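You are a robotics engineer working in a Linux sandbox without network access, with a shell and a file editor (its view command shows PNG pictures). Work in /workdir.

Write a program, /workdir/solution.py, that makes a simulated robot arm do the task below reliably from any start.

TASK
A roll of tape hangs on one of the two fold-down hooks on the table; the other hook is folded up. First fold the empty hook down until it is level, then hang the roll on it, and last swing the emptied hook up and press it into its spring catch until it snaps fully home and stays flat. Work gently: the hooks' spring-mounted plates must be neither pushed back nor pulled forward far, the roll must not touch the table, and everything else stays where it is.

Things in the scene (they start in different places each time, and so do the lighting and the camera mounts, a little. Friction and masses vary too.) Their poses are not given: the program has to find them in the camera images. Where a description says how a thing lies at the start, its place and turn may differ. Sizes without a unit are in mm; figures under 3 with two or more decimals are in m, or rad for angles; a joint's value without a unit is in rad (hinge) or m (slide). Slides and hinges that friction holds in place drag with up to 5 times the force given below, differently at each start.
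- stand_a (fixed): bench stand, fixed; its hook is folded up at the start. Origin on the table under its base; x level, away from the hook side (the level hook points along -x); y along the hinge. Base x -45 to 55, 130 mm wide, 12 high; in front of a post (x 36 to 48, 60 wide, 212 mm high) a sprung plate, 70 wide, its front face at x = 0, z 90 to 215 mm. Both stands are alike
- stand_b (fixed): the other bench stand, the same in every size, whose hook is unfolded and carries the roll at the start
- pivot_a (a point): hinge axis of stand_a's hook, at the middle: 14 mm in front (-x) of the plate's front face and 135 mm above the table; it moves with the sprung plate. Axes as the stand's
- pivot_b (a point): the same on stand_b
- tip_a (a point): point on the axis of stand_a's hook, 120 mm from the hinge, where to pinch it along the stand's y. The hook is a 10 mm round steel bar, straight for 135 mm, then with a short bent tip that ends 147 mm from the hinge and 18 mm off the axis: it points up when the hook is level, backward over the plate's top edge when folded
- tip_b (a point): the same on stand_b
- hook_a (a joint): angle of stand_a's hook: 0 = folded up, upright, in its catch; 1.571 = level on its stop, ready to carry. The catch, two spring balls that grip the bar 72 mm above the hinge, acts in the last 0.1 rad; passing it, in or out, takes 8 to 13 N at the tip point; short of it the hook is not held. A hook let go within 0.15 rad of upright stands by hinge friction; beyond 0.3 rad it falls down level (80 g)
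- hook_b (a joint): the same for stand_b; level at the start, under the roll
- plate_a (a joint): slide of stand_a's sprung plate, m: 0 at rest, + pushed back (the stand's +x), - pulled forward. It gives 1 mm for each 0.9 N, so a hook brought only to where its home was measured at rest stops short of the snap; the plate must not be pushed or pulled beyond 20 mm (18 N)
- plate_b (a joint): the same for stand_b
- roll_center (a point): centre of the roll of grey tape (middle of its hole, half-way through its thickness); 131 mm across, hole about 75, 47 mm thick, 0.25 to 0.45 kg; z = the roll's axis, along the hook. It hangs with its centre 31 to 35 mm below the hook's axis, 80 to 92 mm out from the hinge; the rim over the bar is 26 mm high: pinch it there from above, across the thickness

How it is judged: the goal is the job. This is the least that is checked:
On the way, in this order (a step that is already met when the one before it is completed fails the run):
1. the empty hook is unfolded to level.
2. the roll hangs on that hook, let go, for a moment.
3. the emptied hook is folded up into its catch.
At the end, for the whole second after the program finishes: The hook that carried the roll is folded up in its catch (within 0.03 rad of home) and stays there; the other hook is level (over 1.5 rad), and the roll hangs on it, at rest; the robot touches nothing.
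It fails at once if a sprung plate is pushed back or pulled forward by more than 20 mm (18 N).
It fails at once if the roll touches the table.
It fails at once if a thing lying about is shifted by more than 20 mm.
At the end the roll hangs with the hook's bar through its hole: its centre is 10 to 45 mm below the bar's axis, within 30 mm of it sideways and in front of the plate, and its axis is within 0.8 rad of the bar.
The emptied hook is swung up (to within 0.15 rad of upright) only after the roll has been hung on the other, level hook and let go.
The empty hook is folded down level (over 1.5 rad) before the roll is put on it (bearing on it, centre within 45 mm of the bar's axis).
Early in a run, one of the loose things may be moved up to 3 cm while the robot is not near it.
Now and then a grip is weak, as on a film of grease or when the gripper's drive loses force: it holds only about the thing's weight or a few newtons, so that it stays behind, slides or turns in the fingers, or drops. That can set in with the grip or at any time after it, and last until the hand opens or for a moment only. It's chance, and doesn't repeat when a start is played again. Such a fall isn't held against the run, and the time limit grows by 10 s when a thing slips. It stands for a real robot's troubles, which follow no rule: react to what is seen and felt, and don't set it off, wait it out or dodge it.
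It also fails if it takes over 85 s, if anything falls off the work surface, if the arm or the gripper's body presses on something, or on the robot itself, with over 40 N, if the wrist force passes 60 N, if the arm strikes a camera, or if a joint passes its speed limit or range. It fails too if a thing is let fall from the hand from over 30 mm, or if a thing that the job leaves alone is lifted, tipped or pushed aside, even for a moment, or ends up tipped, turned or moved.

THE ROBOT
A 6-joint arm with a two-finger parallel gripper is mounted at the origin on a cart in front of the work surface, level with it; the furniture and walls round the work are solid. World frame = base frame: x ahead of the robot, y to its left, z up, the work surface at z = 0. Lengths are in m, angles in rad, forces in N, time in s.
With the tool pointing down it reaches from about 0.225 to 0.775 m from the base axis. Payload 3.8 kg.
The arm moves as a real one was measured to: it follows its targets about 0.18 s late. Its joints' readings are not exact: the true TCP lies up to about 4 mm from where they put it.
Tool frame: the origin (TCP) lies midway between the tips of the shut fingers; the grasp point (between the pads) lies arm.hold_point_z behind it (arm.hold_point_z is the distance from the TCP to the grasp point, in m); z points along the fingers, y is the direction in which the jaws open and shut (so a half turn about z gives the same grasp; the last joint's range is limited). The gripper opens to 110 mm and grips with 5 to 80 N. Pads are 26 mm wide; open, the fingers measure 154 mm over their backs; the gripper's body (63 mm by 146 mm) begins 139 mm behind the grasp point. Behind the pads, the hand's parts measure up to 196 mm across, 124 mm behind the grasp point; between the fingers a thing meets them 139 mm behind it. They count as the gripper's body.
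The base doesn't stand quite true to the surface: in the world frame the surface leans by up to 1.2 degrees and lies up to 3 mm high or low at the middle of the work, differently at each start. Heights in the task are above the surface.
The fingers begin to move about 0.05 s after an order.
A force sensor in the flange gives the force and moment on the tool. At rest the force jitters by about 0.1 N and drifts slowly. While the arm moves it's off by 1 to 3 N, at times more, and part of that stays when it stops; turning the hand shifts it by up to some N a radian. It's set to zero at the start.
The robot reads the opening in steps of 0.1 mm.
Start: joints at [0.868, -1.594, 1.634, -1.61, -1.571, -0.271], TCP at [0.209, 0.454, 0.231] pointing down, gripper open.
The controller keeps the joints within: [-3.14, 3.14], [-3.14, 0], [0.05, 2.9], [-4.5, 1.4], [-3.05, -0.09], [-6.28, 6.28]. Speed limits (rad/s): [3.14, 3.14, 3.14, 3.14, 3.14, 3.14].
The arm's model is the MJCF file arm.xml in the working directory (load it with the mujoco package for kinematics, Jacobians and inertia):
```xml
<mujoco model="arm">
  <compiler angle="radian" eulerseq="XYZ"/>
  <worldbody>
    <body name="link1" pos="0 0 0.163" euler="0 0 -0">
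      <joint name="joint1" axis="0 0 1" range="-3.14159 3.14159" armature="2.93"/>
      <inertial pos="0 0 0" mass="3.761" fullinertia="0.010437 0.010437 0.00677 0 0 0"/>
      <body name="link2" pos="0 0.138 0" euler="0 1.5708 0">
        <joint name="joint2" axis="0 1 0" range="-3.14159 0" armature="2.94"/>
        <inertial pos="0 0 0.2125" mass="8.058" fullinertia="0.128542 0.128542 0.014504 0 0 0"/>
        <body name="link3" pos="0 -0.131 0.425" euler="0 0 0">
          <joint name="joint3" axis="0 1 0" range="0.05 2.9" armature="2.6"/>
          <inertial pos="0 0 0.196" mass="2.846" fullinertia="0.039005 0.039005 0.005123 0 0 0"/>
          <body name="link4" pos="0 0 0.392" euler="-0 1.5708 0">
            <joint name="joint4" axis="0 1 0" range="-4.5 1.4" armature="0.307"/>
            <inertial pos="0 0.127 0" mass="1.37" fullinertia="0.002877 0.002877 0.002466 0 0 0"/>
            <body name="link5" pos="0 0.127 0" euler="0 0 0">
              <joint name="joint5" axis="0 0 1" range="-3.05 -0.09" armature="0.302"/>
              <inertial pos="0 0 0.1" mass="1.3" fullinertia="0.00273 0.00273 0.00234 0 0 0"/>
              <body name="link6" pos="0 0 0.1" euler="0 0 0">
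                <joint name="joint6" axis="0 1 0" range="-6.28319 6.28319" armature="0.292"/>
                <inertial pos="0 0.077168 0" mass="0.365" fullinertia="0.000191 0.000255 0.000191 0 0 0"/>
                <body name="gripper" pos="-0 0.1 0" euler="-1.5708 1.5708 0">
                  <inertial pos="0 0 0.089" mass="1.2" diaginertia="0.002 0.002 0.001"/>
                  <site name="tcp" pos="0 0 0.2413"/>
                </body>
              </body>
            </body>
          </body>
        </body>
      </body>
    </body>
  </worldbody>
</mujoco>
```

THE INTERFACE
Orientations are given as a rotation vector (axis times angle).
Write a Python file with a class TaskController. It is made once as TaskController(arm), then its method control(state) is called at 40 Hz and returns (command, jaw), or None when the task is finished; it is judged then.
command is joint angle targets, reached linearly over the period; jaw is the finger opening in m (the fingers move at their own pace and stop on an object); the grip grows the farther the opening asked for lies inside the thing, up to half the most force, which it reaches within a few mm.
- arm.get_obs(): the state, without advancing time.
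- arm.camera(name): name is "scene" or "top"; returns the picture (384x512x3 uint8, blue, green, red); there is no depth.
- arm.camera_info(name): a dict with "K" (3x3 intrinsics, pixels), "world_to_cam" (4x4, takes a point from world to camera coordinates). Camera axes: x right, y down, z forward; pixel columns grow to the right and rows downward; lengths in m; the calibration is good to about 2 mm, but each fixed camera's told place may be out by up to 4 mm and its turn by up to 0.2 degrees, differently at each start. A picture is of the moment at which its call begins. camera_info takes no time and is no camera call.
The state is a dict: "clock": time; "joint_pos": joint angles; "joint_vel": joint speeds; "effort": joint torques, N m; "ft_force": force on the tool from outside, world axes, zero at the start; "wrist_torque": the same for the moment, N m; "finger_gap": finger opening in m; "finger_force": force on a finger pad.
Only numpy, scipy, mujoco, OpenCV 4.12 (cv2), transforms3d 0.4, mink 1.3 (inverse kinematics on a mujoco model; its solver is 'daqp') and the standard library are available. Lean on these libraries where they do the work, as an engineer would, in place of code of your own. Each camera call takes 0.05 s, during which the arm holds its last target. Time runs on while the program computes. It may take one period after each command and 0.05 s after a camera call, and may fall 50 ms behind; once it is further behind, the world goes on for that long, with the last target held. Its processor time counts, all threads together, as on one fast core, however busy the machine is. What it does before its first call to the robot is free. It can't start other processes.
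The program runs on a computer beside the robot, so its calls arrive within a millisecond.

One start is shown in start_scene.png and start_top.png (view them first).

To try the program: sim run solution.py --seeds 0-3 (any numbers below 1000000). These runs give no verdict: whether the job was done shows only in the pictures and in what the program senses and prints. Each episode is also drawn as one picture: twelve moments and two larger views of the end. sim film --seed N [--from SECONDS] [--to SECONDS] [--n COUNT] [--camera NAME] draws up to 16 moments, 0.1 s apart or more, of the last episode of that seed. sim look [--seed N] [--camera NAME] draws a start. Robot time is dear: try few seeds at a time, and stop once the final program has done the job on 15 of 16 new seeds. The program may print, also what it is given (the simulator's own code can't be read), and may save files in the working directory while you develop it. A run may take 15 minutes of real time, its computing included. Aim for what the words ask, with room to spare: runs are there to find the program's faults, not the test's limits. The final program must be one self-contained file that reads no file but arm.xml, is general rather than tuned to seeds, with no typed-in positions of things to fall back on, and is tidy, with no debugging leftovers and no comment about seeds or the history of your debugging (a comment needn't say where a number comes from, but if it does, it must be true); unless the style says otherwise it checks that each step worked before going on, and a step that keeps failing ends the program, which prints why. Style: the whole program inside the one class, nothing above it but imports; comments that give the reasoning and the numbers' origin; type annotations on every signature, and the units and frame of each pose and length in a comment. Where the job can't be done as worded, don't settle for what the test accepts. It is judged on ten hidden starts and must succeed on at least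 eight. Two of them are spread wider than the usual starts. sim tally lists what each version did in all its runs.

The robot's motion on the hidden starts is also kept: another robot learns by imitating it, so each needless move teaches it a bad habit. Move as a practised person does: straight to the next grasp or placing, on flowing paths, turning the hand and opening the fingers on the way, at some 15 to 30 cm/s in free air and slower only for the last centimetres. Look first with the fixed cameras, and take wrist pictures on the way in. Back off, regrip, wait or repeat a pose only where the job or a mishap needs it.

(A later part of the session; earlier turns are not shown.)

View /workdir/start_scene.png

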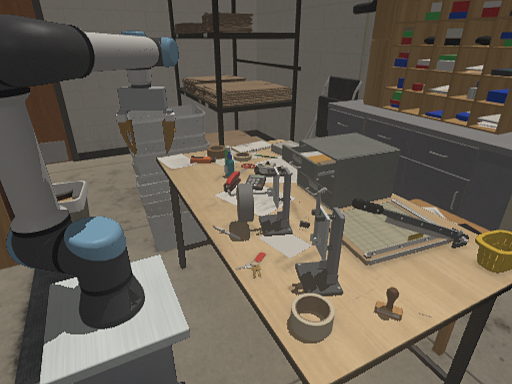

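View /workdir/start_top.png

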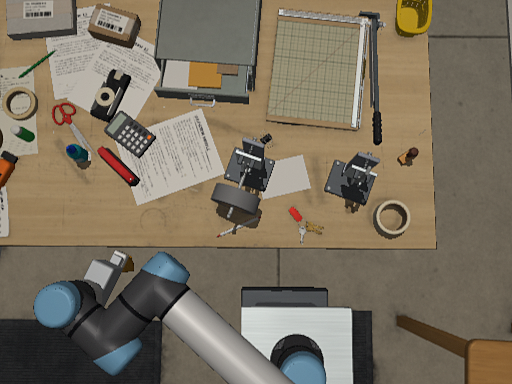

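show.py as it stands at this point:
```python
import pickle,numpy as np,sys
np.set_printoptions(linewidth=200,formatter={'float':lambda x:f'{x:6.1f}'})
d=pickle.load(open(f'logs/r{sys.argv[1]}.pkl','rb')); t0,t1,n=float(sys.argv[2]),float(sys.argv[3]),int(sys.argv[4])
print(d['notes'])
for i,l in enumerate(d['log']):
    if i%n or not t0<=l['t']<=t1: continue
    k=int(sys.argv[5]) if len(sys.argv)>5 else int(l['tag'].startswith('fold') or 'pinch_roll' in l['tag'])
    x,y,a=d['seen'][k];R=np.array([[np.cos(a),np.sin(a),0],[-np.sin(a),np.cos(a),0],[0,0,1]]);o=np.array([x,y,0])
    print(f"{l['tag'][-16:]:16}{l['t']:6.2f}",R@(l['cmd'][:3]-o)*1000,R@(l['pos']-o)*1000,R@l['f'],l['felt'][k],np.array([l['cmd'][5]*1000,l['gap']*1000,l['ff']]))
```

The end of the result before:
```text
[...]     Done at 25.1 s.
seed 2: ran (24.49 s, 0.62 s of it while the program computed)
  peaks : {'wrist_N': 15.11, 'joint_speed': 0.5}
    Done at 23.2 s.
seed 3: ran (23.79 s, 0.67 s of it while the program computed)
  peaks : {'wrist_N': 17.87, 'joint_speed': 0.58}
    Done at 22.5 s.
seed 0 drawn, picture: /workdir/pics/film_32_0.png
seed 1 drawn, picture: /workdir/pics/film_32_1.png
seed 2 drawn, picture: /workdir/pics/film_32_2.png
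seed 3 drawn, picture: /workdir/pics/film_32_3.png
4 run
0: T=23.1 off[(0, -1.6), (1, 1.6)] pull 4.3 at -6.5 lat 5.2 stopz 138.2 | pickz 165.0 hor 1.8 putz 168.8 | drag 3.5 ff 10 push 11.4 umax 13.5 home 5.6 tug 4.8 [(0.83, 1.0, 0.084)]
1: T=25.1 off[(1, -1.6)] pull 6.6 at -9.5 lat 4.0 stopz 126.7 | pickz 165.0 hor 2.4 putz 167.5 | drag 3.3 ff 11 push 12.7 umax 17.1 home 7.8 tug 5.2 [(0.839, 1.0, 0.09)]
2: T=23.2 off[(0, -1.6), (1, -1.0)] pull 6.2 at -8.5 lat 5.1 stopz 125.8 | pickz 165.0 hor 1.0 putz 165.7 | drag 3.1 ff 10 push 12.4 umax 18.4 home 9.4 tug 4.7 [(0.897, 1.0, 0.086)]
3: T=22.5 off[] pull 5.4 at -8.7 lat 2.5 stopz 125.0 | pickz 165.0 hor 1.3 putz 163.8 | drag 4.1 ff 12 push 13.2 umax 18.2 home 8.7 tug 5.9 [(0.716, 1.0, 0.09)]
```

View /workdir/pics/film_32_2.png

```bash
cd /workdir; python show.py 2 18 22.6 2 | cut -c1-200; python show.py 3 19.3 21.6 2
```

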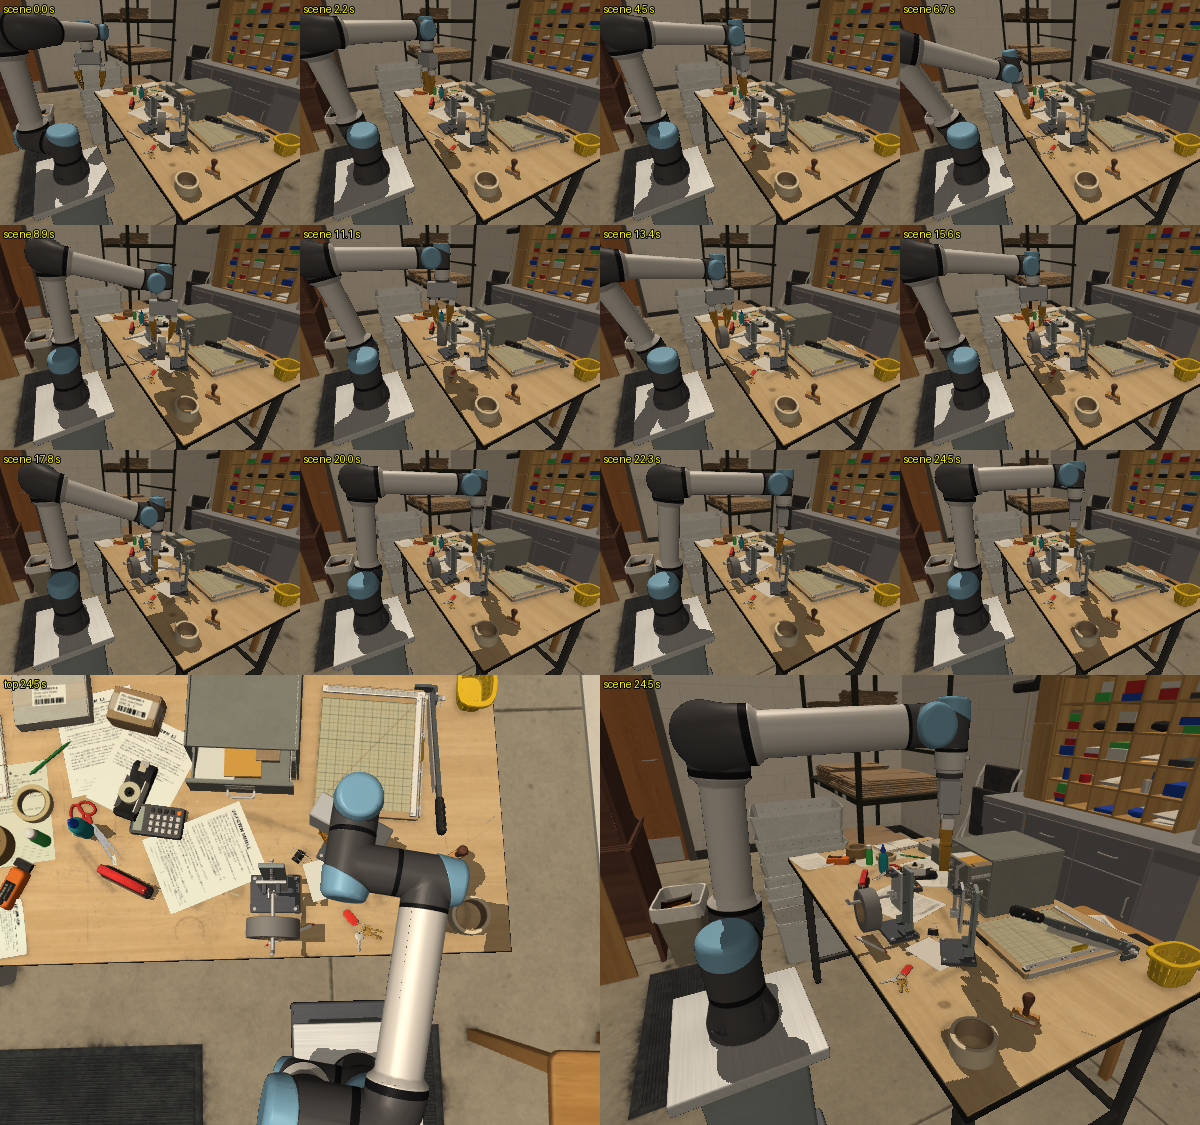

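```text
[0.8893619389686482, ('off', 0, np.float64(-0.0015760000000000001)), (0.8974401299336188, 1, np.float64(0.08600000000000005)), (np.float64(0.012), 0.11, 0.192, 0.192, 0.009390088411932437, np.float64(
fold/pinch_bar   18.02 [-133.2   -1.4  135.0] [-133.2   -1.4  135.0] [  -2.6   -3.0    0.7] [  -0.1   -0.0    0.6] [  12.6   17.7    0.0]
fold/pinch_bar   18.07 [-133.2   -1.4  135.0] [-133.2   -1.4  135.0] [  -2.4   -2.9    0.5] [  -0.1   -0.0    0.4] [  10.4   15.3    0.0]
fold/pinch_bar   18.12 [-133.2   -1.4  135.0] [-133.2   -1.4  135.0] [  -2.2   -2.7    0.5] [  -0.1   -0.1    0.4] [   8.1   13.2    0.0]
fold/pinch_bar   18.17 [-133.2   -2.4  135.0] [-133.2   -1.5  135.0] [  -2.2   -6.0    0.8] [  -0.1   -3.8    0.7] [  12.0   11.0    1.7]
fold/pinch_bar   18.22 [-133.2   -2.4  135.0] [-133.2   -1.9  134.9] [  -2.5   -4.8    1.0] [  -0.1   -2.8    0.9] [  11.7   10.7    1.2]
fold/pinch_bar   18.27 [-133.2   -2.4  135.0] [-133.2   -1.9  135.0] [  -2.9   -3.5    0.8] [  -0.1   -1.0    0.7] [  11.1   11.5    0.5]
fold/pinch_bar   18.32 [-133.2   -2.4  135.0] [-133.2   -2.1  135.0] [  -2.1   -2.7    0.4] [  -0.0   -0.6    0.3] [  10.3   11.5    0.2]
fold/pinch_bar   18.37 [-133.2   -2.4  135.0] [-133.2   -2.2  135.0] [  -2.3   -3.1    1.0] [  -0.0   -0.8    0.9] [   9.1   11.1    0.3]
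fold/pinch_bar   18.42 [-133.2   -2.4  135.0] [-133.2   -2.4  135.0] [  -2.5   -4.5    0.5] [  -0.0   -1.7    0.4] [   7.6   10.3    0.7]
d/pinch_bar/hold 18.47 [-133.2   -2.4  135.0] [-133.2   -2.5  135.0] [  -2.7   -5.3    1.4] [   0.0   -3.2    1.3] [   7.6    9.2    1.5]
d/pinch_bar/hold 18.52 [-133.2   -2.4  135.0] [-133.2   -2.7  134.9] [  -2.8   -5.2    0.7] [  -0.0   -3.3    0.6] [   7.6    8.2    4.2]
d/pinch_bar/hold 18.57 [-133.2   -2.4  135.0] [-133.2   -2.7  134.9] [  -2.5   -5.2    0.7] [  -0.0   -3.3    0.6] [   7.6    7.9    5.5]
fold/swing_up    18.62 [-133.2   -2.5  135.5] [-133.2   -2.7  135.0] [  -2.6   -5.7    0.7] [  -0.0   -3.3    0.6] [   7.6    7.8    5.9]
fold/swing_up    18.67 [-133.2   -2.6  137.3] [-133.2   -2.7  135.0] [  -2.6   -4.9    0.8] [  -0.0   -3.2    0.7] [   7.6    7.8    6.0]
fold/swing_up    18.72 [-133.1   -2.6  141.3] [-133.3   -2.8  135.1] [  -2.5   -4.9   -0.6] [   0.1   -3.0   -0.7] [   7.6    7.8    6.1]
fold/swing_up    18.77 [-132.6   -2.7  147.2] [-133.3   -2.8  135.6] [  -2.0   -4.4   -1.2] [   0.1   -2.6   -1.3] [   7.6    7.8    6.0]
fold/swing_up    18.82 [-131.5   -2.8  155.1] [-133.3   -2.9  137.2] [  -2.2   -3.9   -1.8] [   0.0   -2.1   -1.9] [   7.6    7.8    6.0]
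fold/swing_up    18.87 [-129.8   -2.8  163.4] [-133.2   -2.9  140.1] [  -2.1   -3.9   -2.7] [  -0.2   -1.8   -2.8] [   7.6    7.7    6.0]
fold/swing_up    18.92 [-127.5   -2.9  171.6] [-132.8   -2.9  144.7] [  -3.0   -4.0   -2.8] [  -0.5   -1.6   -2.9] [   7.6    7.7    6.0]
fold/swing_up    18.97 [-124.6   -2.9  179.6] [-131.9   -2.9  150.7] [  -3.4   -3.3   -3.0] [  -0.9   -1.6   -3.1] [   7.6    7.7    6.0]
fold/swing_up    19.02 [-121.2   -3.0  187.4] [-130.5   -2.9  157.5] [  -3.4   -3.8   -3.2] [  -1.2   -1.6   -3.3] [   7.6    7.7    6.1]
fold/swing_up    19.07 [-117.2   -3.0  194.9] [-128.6   -2.9  164.9] [  -4.2   -4.7   -2.2] [  -1.3   -1.6   -2.3] [   7.6    7.8    6.2]
fold/swing_up    19.12 [-112.7   -3.1  202.1] [-126.1   -2.9  172.5] [  -3.1   -4.1   -1.3] [  -1.6   -1.4   -1.4] [   7.6    7.8    6.3]
fold/swing_up    19.17 [-107.7   -3.1  209.0] [-123.2   -2.9  180.2] [  -4.3   -3.8   -1.1] [  -1.7   -1.2   -1.2] [   7.6    7.8    6.4]
fold/swing_up    19.22 [-102.3   -3.1  215.5] [-119.7   -2.9  187.7] [  -3.9   -3.8   -1.6] [  -1.7   -0.9   -1.7] [   7.6    7.8    6.6]
fold/swing_up    19.27 [ -96.3   -3.2  221.6] [-115.7   -2.9  195.0] [  -3.6   -4.0   -1.4] [  -1.8   -0.5   -1.5] [   7.6    7.8    7.0]
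fold/swing_up    19.32 [ -90.0   -3.2  227.2] [-111.2   -2.9  202.1] [  -3.8   -2.7   -1.5] [  -1.8   -0.1   -1.6] [   7.6    7.8    7.6]
fold/swing_up    19.37 [ -83.3   -3.2  232.4] [-106.2   -2.9  208.8] [  -4.1   -2.4   -2.0] [  -1.9    0.2   -2.1] [   7.6    7.8    8.1]
fold/swing_up    19.42 [ -76.2   -3.2  237.1] [-100.8   -2.9  215.2] [  -4.2   -2.2   -2.9] [  -2.0    0.7   -3.0] [   7.6    7.8    8.8]
fold/swing_up    19.47 [ -68.9   -3.1  241.3] [ -94.9   -2.9  221.2] [  -4.0   -1.5   -1.6] [  -2.1    1.2   -1.6] [   7.6    7.8    9.4]
fold/swing_up    19.52 [ -62.1   -3.1  244.6] [ -88.7   -2.8  226.8] [  -4.0   -1.8   -2.2] [  -2.3    1.6   -2.3] [   7.6    7.8   10.0]
fold/swing_up    19.57 [ -56.1   -3.0  247.1] [ -82.0   -2.8  231.9] [  -4.2   -1.1   -2.2] [  -2.5    1.9   -2.3] [   7.6    7.8   10.2]
fold/swing_up    19.62 [ -50.8   -3.0  249.0] [ -75.3   -2.7  236.4] [  -4.5   -1.8   -1.7] [  -2.5    2.1   -1.8] [   7.6    7.8   10.1]
fold/swing_up    19.67 [ -46.3   -2.9  250.4] [ -68.7   -2.7  240.3] [  -3.8   -0.8   -0.8] [  -2.6    2.3   -0.9] [   7.6    7.8   10.1]
fold/swing_up    19.72 [ -42.4   -2.8  251.4] [ -62.5   -2.6  243.5] [  -3.9   -1.2   -0.4] [  -2.7    2.6   -0.5] [   7.6    7.8   10.0]
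fold/swing_up    19.77 [ -39.0   -2.7  252.2] [ -56.9   -2.6  246.0] [  -4.4    0.1    0.4] [  -2.7    2.8    0.3] [   7.6    7.8   10.0]
fold/swing_up    19.82 [ -36.0   -2.7  252.8] [ -51.8   -2.5  248.0] [  -4.3   -0.3    0.4] [  -2.9    2.8    0.3] [   7.6    7.8    9.9]
fold/swing_up    19.87 [ -33.5   -2.6  253.3] [ -47.3   -2.4  249.6] [  -5.4    0.1    0.5] [  -2.9    2.8    0.4] [   7.6    7.8    9.9]
fold/swing_up    19.92 [ -31.3   -2.5  253.6] [ -43.4   -2.4  250.8] [  -5.5   -0.4    0.9] [  -3.0    2.7    0.8] [   7.6    7.8    9.8]
fold/swing_up    19.97 [ -29.4   -2.4  253.9] [ -39.9   -2.3  251.7] [  -5.2   -0.4    0.8] [  -3.1    2.6    0.7] [   7.6    7.8    9.8]
fold/swing_up    20.02 [ -27.6   -2.3  254.1] [ -36.9   -2.3  252.5] [  -5.2   -1.1    2.2] [  -3.1    2.3    2.1] [   7.6    7.8    9.8]
fold/swing_up    20.07 [ -25.8   -2.3  254.3] [ -34.3   -2.2  253.1] [  -5.1   -0.7    2.9] [  -3.4    2.1    2.8] [   7.6    7.8    9.8]
fold/swing_up    20.12 [ -24.2   -2.2  254.5] [ -32.0   -2.2  253.5] [  -5.0   -0.7    2.9] [  -3.3    1.9    2.8] [   7.6    7.8    9.8]
fold/swing_up    20.17 [ -22.7   -2.2  254.6] [ -29.9   -2.1  253.9] [  -5.2   -1.6    3.3] [  -3.4    1.6    3.2] [   7.6    7.8    9.7]
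fold/swing_up    20.22 [ -21.2   -2.1  254.7] [ -28.0   -2.1  254.2] [  -5.5   -1.3    3.5] [  -3.4    1.4    3.4] [   7.6    7.8    9.7]
fold/swing_up    20.27 [ -19.8   -2.1  254.8] [ -26.2   -2.0  254.5] [  -5.6   -1.3    3.6] [  -3.4    1.2    3.5] [   7.6    7.8    9.7]
fold/swing_up    20.32 [ -18.5   -2.1  254.9] [ -24.5   -2.0  254.7] [  -5.2   -1.7    4.7] [  -3.4    1.0    4.6] [   7.6    7.8    9.7]
fold/swing_up    20.37 [ -17.3   -2.0  254.9] [ -22.9   -1.9  254.9] [  -5.6   -2.2    4.2] [  -3.3    0.9    4.1] [   7.6    7.8    9.7]
fold/swing_up    20.42 [ -16.1   -2.0  255.0] [ -21.4   -1.9  255.0] [  -5.4   -2.4    5.0] [  -3.3    0.7    4.9] [   7.6    7.8    9.7]
fold/swing_up    20.47 [ -15.0   -2.0  255.0] [ -20.0   -1.9  255.1] [  -5.4   -1.8    5.0] [  -3.3    0.7    4.9] [   7.6    7.8    9.7]
fold/swing_up    20.52 [ -13.9   -2.0  255.0] [ -18.7   -1.9  255.2] [  -5.1   -2.6    4.8] [  -3.1    0.6    4.7] [   7.6    7.8    9.7]
fold/swing_up    20.57 [ -12.8   -1.9  255.0] [ -17.4   -1.8  255.3] [  -5.0   -2.4    4.7] [  -3.2    0.5    4.6] [   7.6    7.8    9.7]
fold/swing_up    20.62 [ -11.7   -1.9  255.0] [ -16.2   -1.8  255.3] [  -5.1   -2.0    5.4] [  -3.2    0.5    5.3] [   7.6    7.8    9.7]
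fold/swing_up    20.67 [ -10.6   -1.9  255.0] [ -15.1   -1.8  255.4] [  -5.1   -2.1    5.8] [  -3.5    0.5    5.7] [   7.6    7.8    9.7]
fold/swing_up    20.72 [  -9.5   -1.9  254.9] [ -14.0   -1.8  255.4] [  -5.8   -2.0    5.6] [  -4.0    0.4    5.5] [   7.6    7.8    9.7]
fold/swing_up    20.77 [  -8.4   -1.9  254.9] [ -12.9   -1.7  255.4] [  -6.4   -2.1    6.2] [  -4.8    0.3    6.1] [   7.6    7.8    9.7]
fold/swing_up    20.82 [  -7.3   -1.9  254.9] [ -11.9   -1.7  255.4] [  -7.7   -2.4    6.6] [  -5.5    0.2    6.5] [   7.6    7.8    9.7]
fold/swing_up    20.87 [  -6.2   -1.9  254.8] [ -10.8   -1.7  255.4] [  -7.4   -3.2    6.8] [  -6.1    0.2    6.7] [   7.6    7.8    9.7]
fold/swing_up    20.92 [  -5.1   -1.9  254.7] [  -9.8   -1.7  255.3] [  -8.4   -2.5    7.6] [  -6.9    0.1    7.5] [   7.6    7.8    9.8]
fold/swing_up    20.97 [  -4.0   -1.9  254.6] [  -8.8   -1.7  255.3] [  -8.4   -2.8    7.9] [  -7.4    0.0    7.8] [   7.6    7.8    9.8]
fold/swing_up    21.02 [  -2.9   -1.9  254.6] [  -7.7   -1.6  255.3] [  -9.8   -2.0    8.2] [  -8.4   -0.0    8.1] [   7.6    7.8    9.8]
fold/swing_up    21.07 [  -1.8   -1.9  254.5] [  -6.7   -1.6  255.2] [ -10.3   -2.5    8.5] [  -8.5   -0.1    8.4] [   7.6    7.8    9.8]
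fold/swing_up    21.12 [  -0.7   -1.9  254.3] [  -5.6   -1.6  255.2] [ -11.3   -2.9    9.6] [  -9.7   -0.2    9.5] [   7.6    7.8    9.8]
fold/swing_up    21.17 [   0.4   -1.9  254.2] [  -4.6   -1.6  255.1] [ -11.3   -3.2    9.7] [  -9.9   -0.2    9.6] [   7.6    7.8    9.8]
fold/swing_up    21.22 [   1.4   -1.9  254.1] [  -3.5   -1.6  255.1] [ -13.0   -2.5    9.9] [ -10.9   -0.3    9.8] [   7.6    7.8    9.8]
fold/swing_up    21.27 [   2.5   -1.9  254.0] [  -2.5   -1.6  255.0] [ -12.7   -3.0   10.1] [ -11.1   -0.2   10.0] [   7.6    7.8    9.8]
fold/swing_up    21.32 [   3.6   -1.9  253.8] [  -1.4   -1.6  254.9] [ -13.2   -2.7   10.7] [ -11.8   -0.3   10.6] [   7.6    7.8    9.8]
fold/swing_up    21.37 [   4.7   -1.9  253.6] [  -0.4   -1.6  254.8] [ -13.4   -2.9   10.7] [ -12.0   -0.1   10.6] [   7.6    7.8    9.8]
fold/swing_up    21.42 [   5.8   -1.9  253.5] [   0.7   -1.5  254.7] [ -13.6   -2.3   10.5] [ -12.4   -0.1   10.4] [   7.6    7.8    9.8]
fold/swing_up    21.47 [   6.9   -1.9  253.3] [   1.8   -1.5  254.5] [ -13.1   -2.9   10.6] [ -11.6    0.1   10.5] [   7.6    7.8    9.8]
fold/caught      21.52 [   2.5   -1.5  254.4] [   2.9   -1.5  254.4] [ -11.9   -2.7   10.4] [ -10.7    0.2   10.3] [   7.6    7.8    9.8]
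fold/caught      21.57 [   1.0   -1.5  254.4] [   4.2   -1.5  254.3] [  -7.9   -2.3    9.8] [  -7.7    0.8    9.7] [   7.6    7.8    9.7]
fold/caught      21.62 [  -1.0   -1.5  254.4] [   4.2   -1.4  254.2] [  -9.6   -1.9    8.7] [  -8.2    0.6    8.6] [   7.6    7.8    9.8]
fold/caught      21.67 [  -3.0   -1.5  254.4] [   3.2   -1.4  254.3] [  -9.1   -2.6    7.2] [  -7.2    0.5    7.1] [   7.6    7.8    9.7]
fold/caught      21.72 [  -5.0   -1.5  254.4] [   1.7   -1.4  254.4] [  -7.3   -3.3    5.7] [  -5.9    0.2    5.6] [   7.6    7.8    9.7]
fold/caught      21.77 [  -7.0   -1.5  254.4] [   0.0   -1.4  254.4] [  -5.6   -3.0    3.6] [  -4.4    0.1    3.5] [   7.6    7.8    9.7]
fold/caught      21.82 [  -9.0   -1.5  254.4] [  -1.7   -1.4  254.5] [  -3.6   -2.7    2.2] [  -2.8    0.1    2.1] [   7.6    7.8    9.7]
fold/caught      21.87 [ -11.0   -1.5  254.4] [  -3.5   -1.5  254.5] [  -2.1   -3.2    1.9] [  -1.1    0.0    1.8] [   7.6    7.8    9.7]
fold/caught      21.92 [ -13.0   -1.5  254.4] [  -5.3   -1.5  254.5] [  -0.4   -2.8    1.5] [   0.5    0.1    1.4] [   7.6    7.8    9.7]
fold/caught      21.97 [ -15.0   -1.5  254.4] [  -7.1   -1.5  254.6] [   0.2   -3.4    0.9] [   2.2    0.1    0.8] [   7.6    7.8    9.7]
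fold/caught      22.02 [ -16.5   -1.5  254.4] [  -8.9   -1.5  254.6] [   2.7   -3.2    0.1] [   3.9    0.2    0.0] [   7.6    7.8    9.7]
fold/open/hold   22.07 [ -10.8   -1.6  254.6] [ -10.8   -1.6  254.6] [   4.0   -2.7    0.0] [   5.5    0.3   -0.1] [  34.0    7.8    9.7]
fold/open/hold   22.12 [ -10.8   -1.6  254.6] [ -12.4   -1.6  254.7] [   3.7   -2.7   -0.9] [   6.3    0.2   -1.0] [  34.0    7.8    9.6]
fold/open/hold   22.17 [ -10.8   -1.6  254.6] [ -13.1   -1.5  254.7] [  -3.2   -3.0    0.1] [  -0.7   -0.0   -0.0] [  34.0   17.0    0.0]
fold/travel      22.22 [ -11.3   -1.6  255.0] [ -12.6   -1.6  254.6] [  -1.9   -2.3    0.2] [  -0.1   -0.1    0.1] [  34.0   27.9    0.0]
fold/travel      22.27 [ -12.6   -1.6  256.0] [ -12.0   -1.5  254.6] [  -2.1   -2.7    0.1] [   0.1   -0.1    0.0] [  34.0   31.9    0.0]
fold/travel      22.32 [ -15.8   -1.6  258.4] [ -11.6   -1.6  254.7] [  -2.1   -2.6   -0.1] [   0.1   -0.1   -0.2] [  34.0   33.3    0.0]
fold/travel      22.37 [ -20.6   -1.6  262.0] [ -11.9   -1.5  255.0] [  -1.5   -2.7   -0.2] [   0.3   -0.0   -0.3] [  34.0   33.7    0.0]
fold/travel      22.42 [ -26.2   -1.6  266.2] [ -13.0   -1.6  255.9] [  -1.3   -2.9   -0.4] [   0.4   -0.0   -0.5] [  34.0   34.0    0.0]
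fold/travel      22.47 [ -31.1   -1.6  269.9] [ -15.3   -1.6  257.7] [  -1.2   -3.0   -1.2] [   0.4   -0.1   -1.3] [  34.0   34.0    0.0]
fold/travel      22.52 [ -35.3   -1.6  273.0] [ -18.7   -1.6  260.3] [  -1.4   -2.5   -1.0] [   0.2   -0.1   -1.1] [  34.0   34.0    0.0]
fold/travel      22.57 [ -39.0   -1.6  275.8] [ -22.8   -1.6  263.5] [  -1.6   -3.0   -0.5] [  -0.0   -0.1   -0.6] [  34.0   34.0    0.0]
[0.7781306496498528, (0.715733686537463, 1, np.float64(0.09000000000000005)), (0.0, 0.0, 0.215, 0.215, 0.020500000000000008, np.float64(0.3189381065842214))]
fold/swing_up    19.32 [ -25.8    0.3  254.4] [ -34.0    0.3  253.3] [  -2.1   -2.2    2.8] [  -4.4    1.0    2.8] [   7.6    7.9   12.4]
fold/swing_up    19.37 [ -24.2    0.3  254.6] [ -31.7    0.4  253.7] [  -2.8   -2.2    3.2] [  -4.4    0.9    3.2] [   7.6    7.9   12.4]
fold/swing_up    19.42 [ -22.7    0.3  254.7] [ -29.7    0.4  254.1] [  -2.4   -2.7    4.0] [  -4.5    0.7    4.0] [   7.6    7.9   12.4]
fold/swing_up    19.47 [ -21.3    0.3  254.8] [ -27.9    0.4  254.4] [  -2.8   -2.0    4.4] [  -4.7    0.5    4.4] [   7.6    7.9   12.4]
fold/swing_up    19.52 [ -19.9    0.3  254.9] [ -26.1    0.4  254.6] [  -2.5   -2.6    5.0] [  -4.6    0.4    5.0] [   7.6    7.9   12.4]
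fold/swing_up    19.57 [ -18.7    0.3  254.9] [ -24.5    0.5  254.8] [  -2.7   -2.1    5.3] [  -4.4    0.3    5.3] [   7.6    7.9   12.4]
fold/swing_up    19.62 [ -17.5    0.4  254.9] [ -22.9    0.5  255.0] [  -2.7   -2.6    5.8] [  -4.5    0.3    5.8] [   7.6    7.9   12.4]
fold/swing_up    19.67 [ -16.3    0.4  255.0] [ -21.5    0.5  255.1] [  -2.7   -2.3    6.1] [  -4.4    0.2    6.1] [   7.6    7.9   12.4]
fold/swing_up    19.72 [ -15.2    0.4  255.0] [ -20.1    0.5  255.2] [  -2.4   -2.2    6.7] [  -4.5    0.2    6.7] [   7.6    7.9   12.4]
fold/swing_up    19.77 [ -14.1    0.4  255.0] [ -18.8    0.5  255.3] [  -2.2   -2.7    7.1] [  -4.4    0.2    7.1] [   7.6    7.9   12.3]
fold/swing_up    19.82 [ -13.0    0.4  255.0] [ -17.6    0.5  255.4] [  -2.2   -2.8    6.9] [  -4.3    0.3    6.9] [   7.6    7.9   12.4]
fold/swing_up    19.87 [ -11.9    0.4  255.0] [ -16.4    0.5  255.4] [  -2.4   -2.4    7.2] [  -4.3    0.2    7.2] [   7.6    7.9   12.3]
fold/swing_up    19.92 [ -10.8    0.4  255.0] [ -15.3    0.5  255.5] [  -2.9   -2.7    7.5] [  -4.2    0.3    7.5] [   7.6    7.9   12.4]
fold/swing_up    19.97 [  -9.7    0.4  254.9] [ -14.2    0.6  255.5] [  -3.8   -2.6    7.9] [  -5.0    0.2    7.9] [   7.6    7.9   12.4]
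fold/swing_up    20.02 [  -8.6    0.4  254.9] [ -13.1    0.6  255.5] [  -3.8   -2.3    7.8] [  -5.5    0.2    7.8] [   7.6    7.9   12.4]
fold/swing_up    20.07 [  -7.5    0.4  254.8] [ -12.1    0.6  255.5] [  -4.6   -2.6    8.0] [  -6.3    0.0    8.0] [   7.6    7.9   12.4]
fold/swing_up    20.12 [  -6.4    0.4  254.8] [ -11.0    0.6  255.5] [  -5.0   -3.2    8.0] [  -6.8   -0.1    8.0] [   7.6    7.9   12.4]
fold/swing_up    20.17 [  -5.3    0.4  254.7] [  -9.9    0.6  255.5] [  -5.6   -2.9    9.2] [  -7.5   -0.2    9.2] [   7.6    7.9   12.4]
fold/swing_up    20.22 [  -4.2    0.4  254.6] [  -8.9    0.6  255.4] [  -6.4   -2.9    9.1] [  -8.2   -0.2    9.1] [   7.6    7.9   12.4]
fold/swing_up    20.27 [  -3.2    0.4  254.5] [  -7.8    0.6  255.4] [  -7.2   -3.5   10.3] [  -9.1   -0.3   10.3] [   7.6    7.9   12.4]
fold/swing_up    20.32 [  -2.1    0.4  254.4] [  -6.8    0.6  255.4] [  -8.0   -2.9   10.6] [  -9.7   -0.4   10.6] [   7.6    7.9   12.4]
fold/swing_up    20.37 [  -1.0    0.4  254.3] [  -5.7    0.6  255.3] [  -8.4   -3.1   11.5] [ -10.3   -0.4   11.5] [   7.6    7.9   12.4]
fold/swing_up    20.42 [   0.1    0.3  254.2] [  -4.7    0.7  255.3] [  -8.6   -3.2   11.4] [ -10.9   -0.4   11.3] [   7.6    7.9   12.4]
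fold/swing_up    20.47 [   1.2    0.3  254.0] [  -3.6    0.7  255.2] [  -8.9   -3.2   12.3] [ -11.2   -0.4   12.3] [   7.6    7.9   12.4]
fold/swing_up    20.52 [   2.3    0.3  253.9] [  -2.6    0.7  255.1] [  -9.9   -3.2   13.1] [ -12.0   -0.4   13.1] [   7.6    7.9   12.4]
fold/swing_up    20.57 [   3.4    0.3  253.7] [  -1.5    0.7  255.1] [  -9.7   -3.0   14.0] [ -12.4   -0.4   13.9] [   7.6    7.9   12.4]
fold/swing_up    20.62 [   4.5    0.3  253.6] [  -0.4    0.7  254.9] [ -10.5   -2.9   13.4] [ -12.9   -0.3   13.4] [   7.6    7.9   12.4]
fold/swing_up    20.67 [   5.6    0.3  253.4] [   0.6    0.7  254.8] [ -10.5   -3.5   13.7] [ -12.7   -0.3   13.7] [   7.6    7.9   12.3]
fold/swing_up    20.72 [   6.7    0.3  253.2] [   1.7    0.7  254.7] [ -11.5   -3.3   14.0] [ -13.1   -0.1   14.0] [   7.6    7.9   12.3]
fold/caught      20.77 [   2.5    0.7  254.6] [   2.9    0.7  254.6] [  -9.6   -3.0   12.2] [ -11.0    0.2   12.2] [   7.6    7.9   12.3]
fold/caught      20.82 [   0.9    0.7  254.6] [   4.0    0.7  254.3] [  -9.1   -2.1   12.3] [ -11.3    0.5   12.3] [   7.6    7.9   12.3]
fold/caught      20.87 [  -1.1    0.7  254.6] [   4.1    0.8  254.4] [  -6.8   -2.0   10.1] [  -9.3    0.7   10.0] [   7.6    7.9   12.3]
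fold/caught      20.92 [  -3.1    0.7  254.6] [   3.0    0.8  254.5] [  -6.0   -2.1    7.3] [  -8.0    0.5    7.3] [   7.6    7.9   12.4]
fold/caught      20.97 [  -5.1    0.7  254.6] [   1.6    0.8  254.5] [  -4.5   -2.2    4.5] [  -6.6    0.3    4.5] [   7.6    7.9   12.4]
fold/caught      21.02 [  -7.1    0.7  254.6] [  -0.1    0.8  254.6] [  -3.6   -2.2    2.5] [  -5.0    0.2    2.5] [   7.6    7.9   12.4]
fold/caught      21.07 [  -9.1    0.7  254.6] [  -1.8    0.8  254.5] [  -1.5   -3.0    1.1] [  -3.3    0.1    1.1] [   7.6    7.9   12.4]
fold/caught      21.12 [ -11.1    0.7  254.6] [  -3.6    0.7  254.6] [   0.1   -2.7    0.7] [  -1.6    0.2    0.7] [   7.6    7.9   12.4]
fold/caught      21.17 [ -13.1    0.7  254.6] [  -5.4    0.7  254.6] [   2.0   -2.8    0.2] [   0.0    0.2    0.2] [   7.6    7.9   12.4]
fold/caught      21.22 [ -15.1    0.7  254.6] [  -7.2    0.7  254.6] [   3.4   -2.4   -0.5] [   1.8    0.2   -0.5] [   7.6    7.9   12.4]
fold/caught      21.27 [ -17.1    0.7  254.6] [  -9.1    0.7  254.6] [   4.5   -2.2   -1.6] [   3.4    0.3   -1.6] [   7.6    7.9   12.4]
fold/caught      21.32 [ -18.3    0.7  254.6] [ -10.9    0.7  254.7] [   6.3   -2.2   -1.7] [   5.1    0.4   -1.7] [   7.6    7.9   12.4]
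fold/open/hold   21.37 [ -12.7    0.6  254.7] [ -12.7    0.6  254.7] [   7.6   -2.2   -2.1] [   6.7    0.5   -2.0] [  34.0    7.9   12.4]
fold/open/hold   21.42 [ -12.7    0.6  254.7] [ -14.3    0.6  254.8] [   7.8   -2.4   -2.5] [   7.3    0.4   -2.5] [  34.0    7.9   12.4]
fold/open/hold   21.47 [ -12.7    0.6  254.7] [ -15.0    0.7  254.8] [   0.3   -2.1   -0.5] [  -0.5   -0.1   -0.5] [  34.0   17.0    0.0]
fold/travel      21.52 [ -13.3    0.6  255.1] [ -14.5    0.7  254.7] [   1.6   -1.7   -0.3] [   0.0   -0.0   -0.3] [  34.0   27.9    0.0]
fold/travel      21.57 [ -14.6    0.6  256.1] [ -13.9    0.7  254.7] [   1.3   -2.6   -0.1] [   0.1   -0.1   -0.1] [  34.0   31.9    0.0]
```

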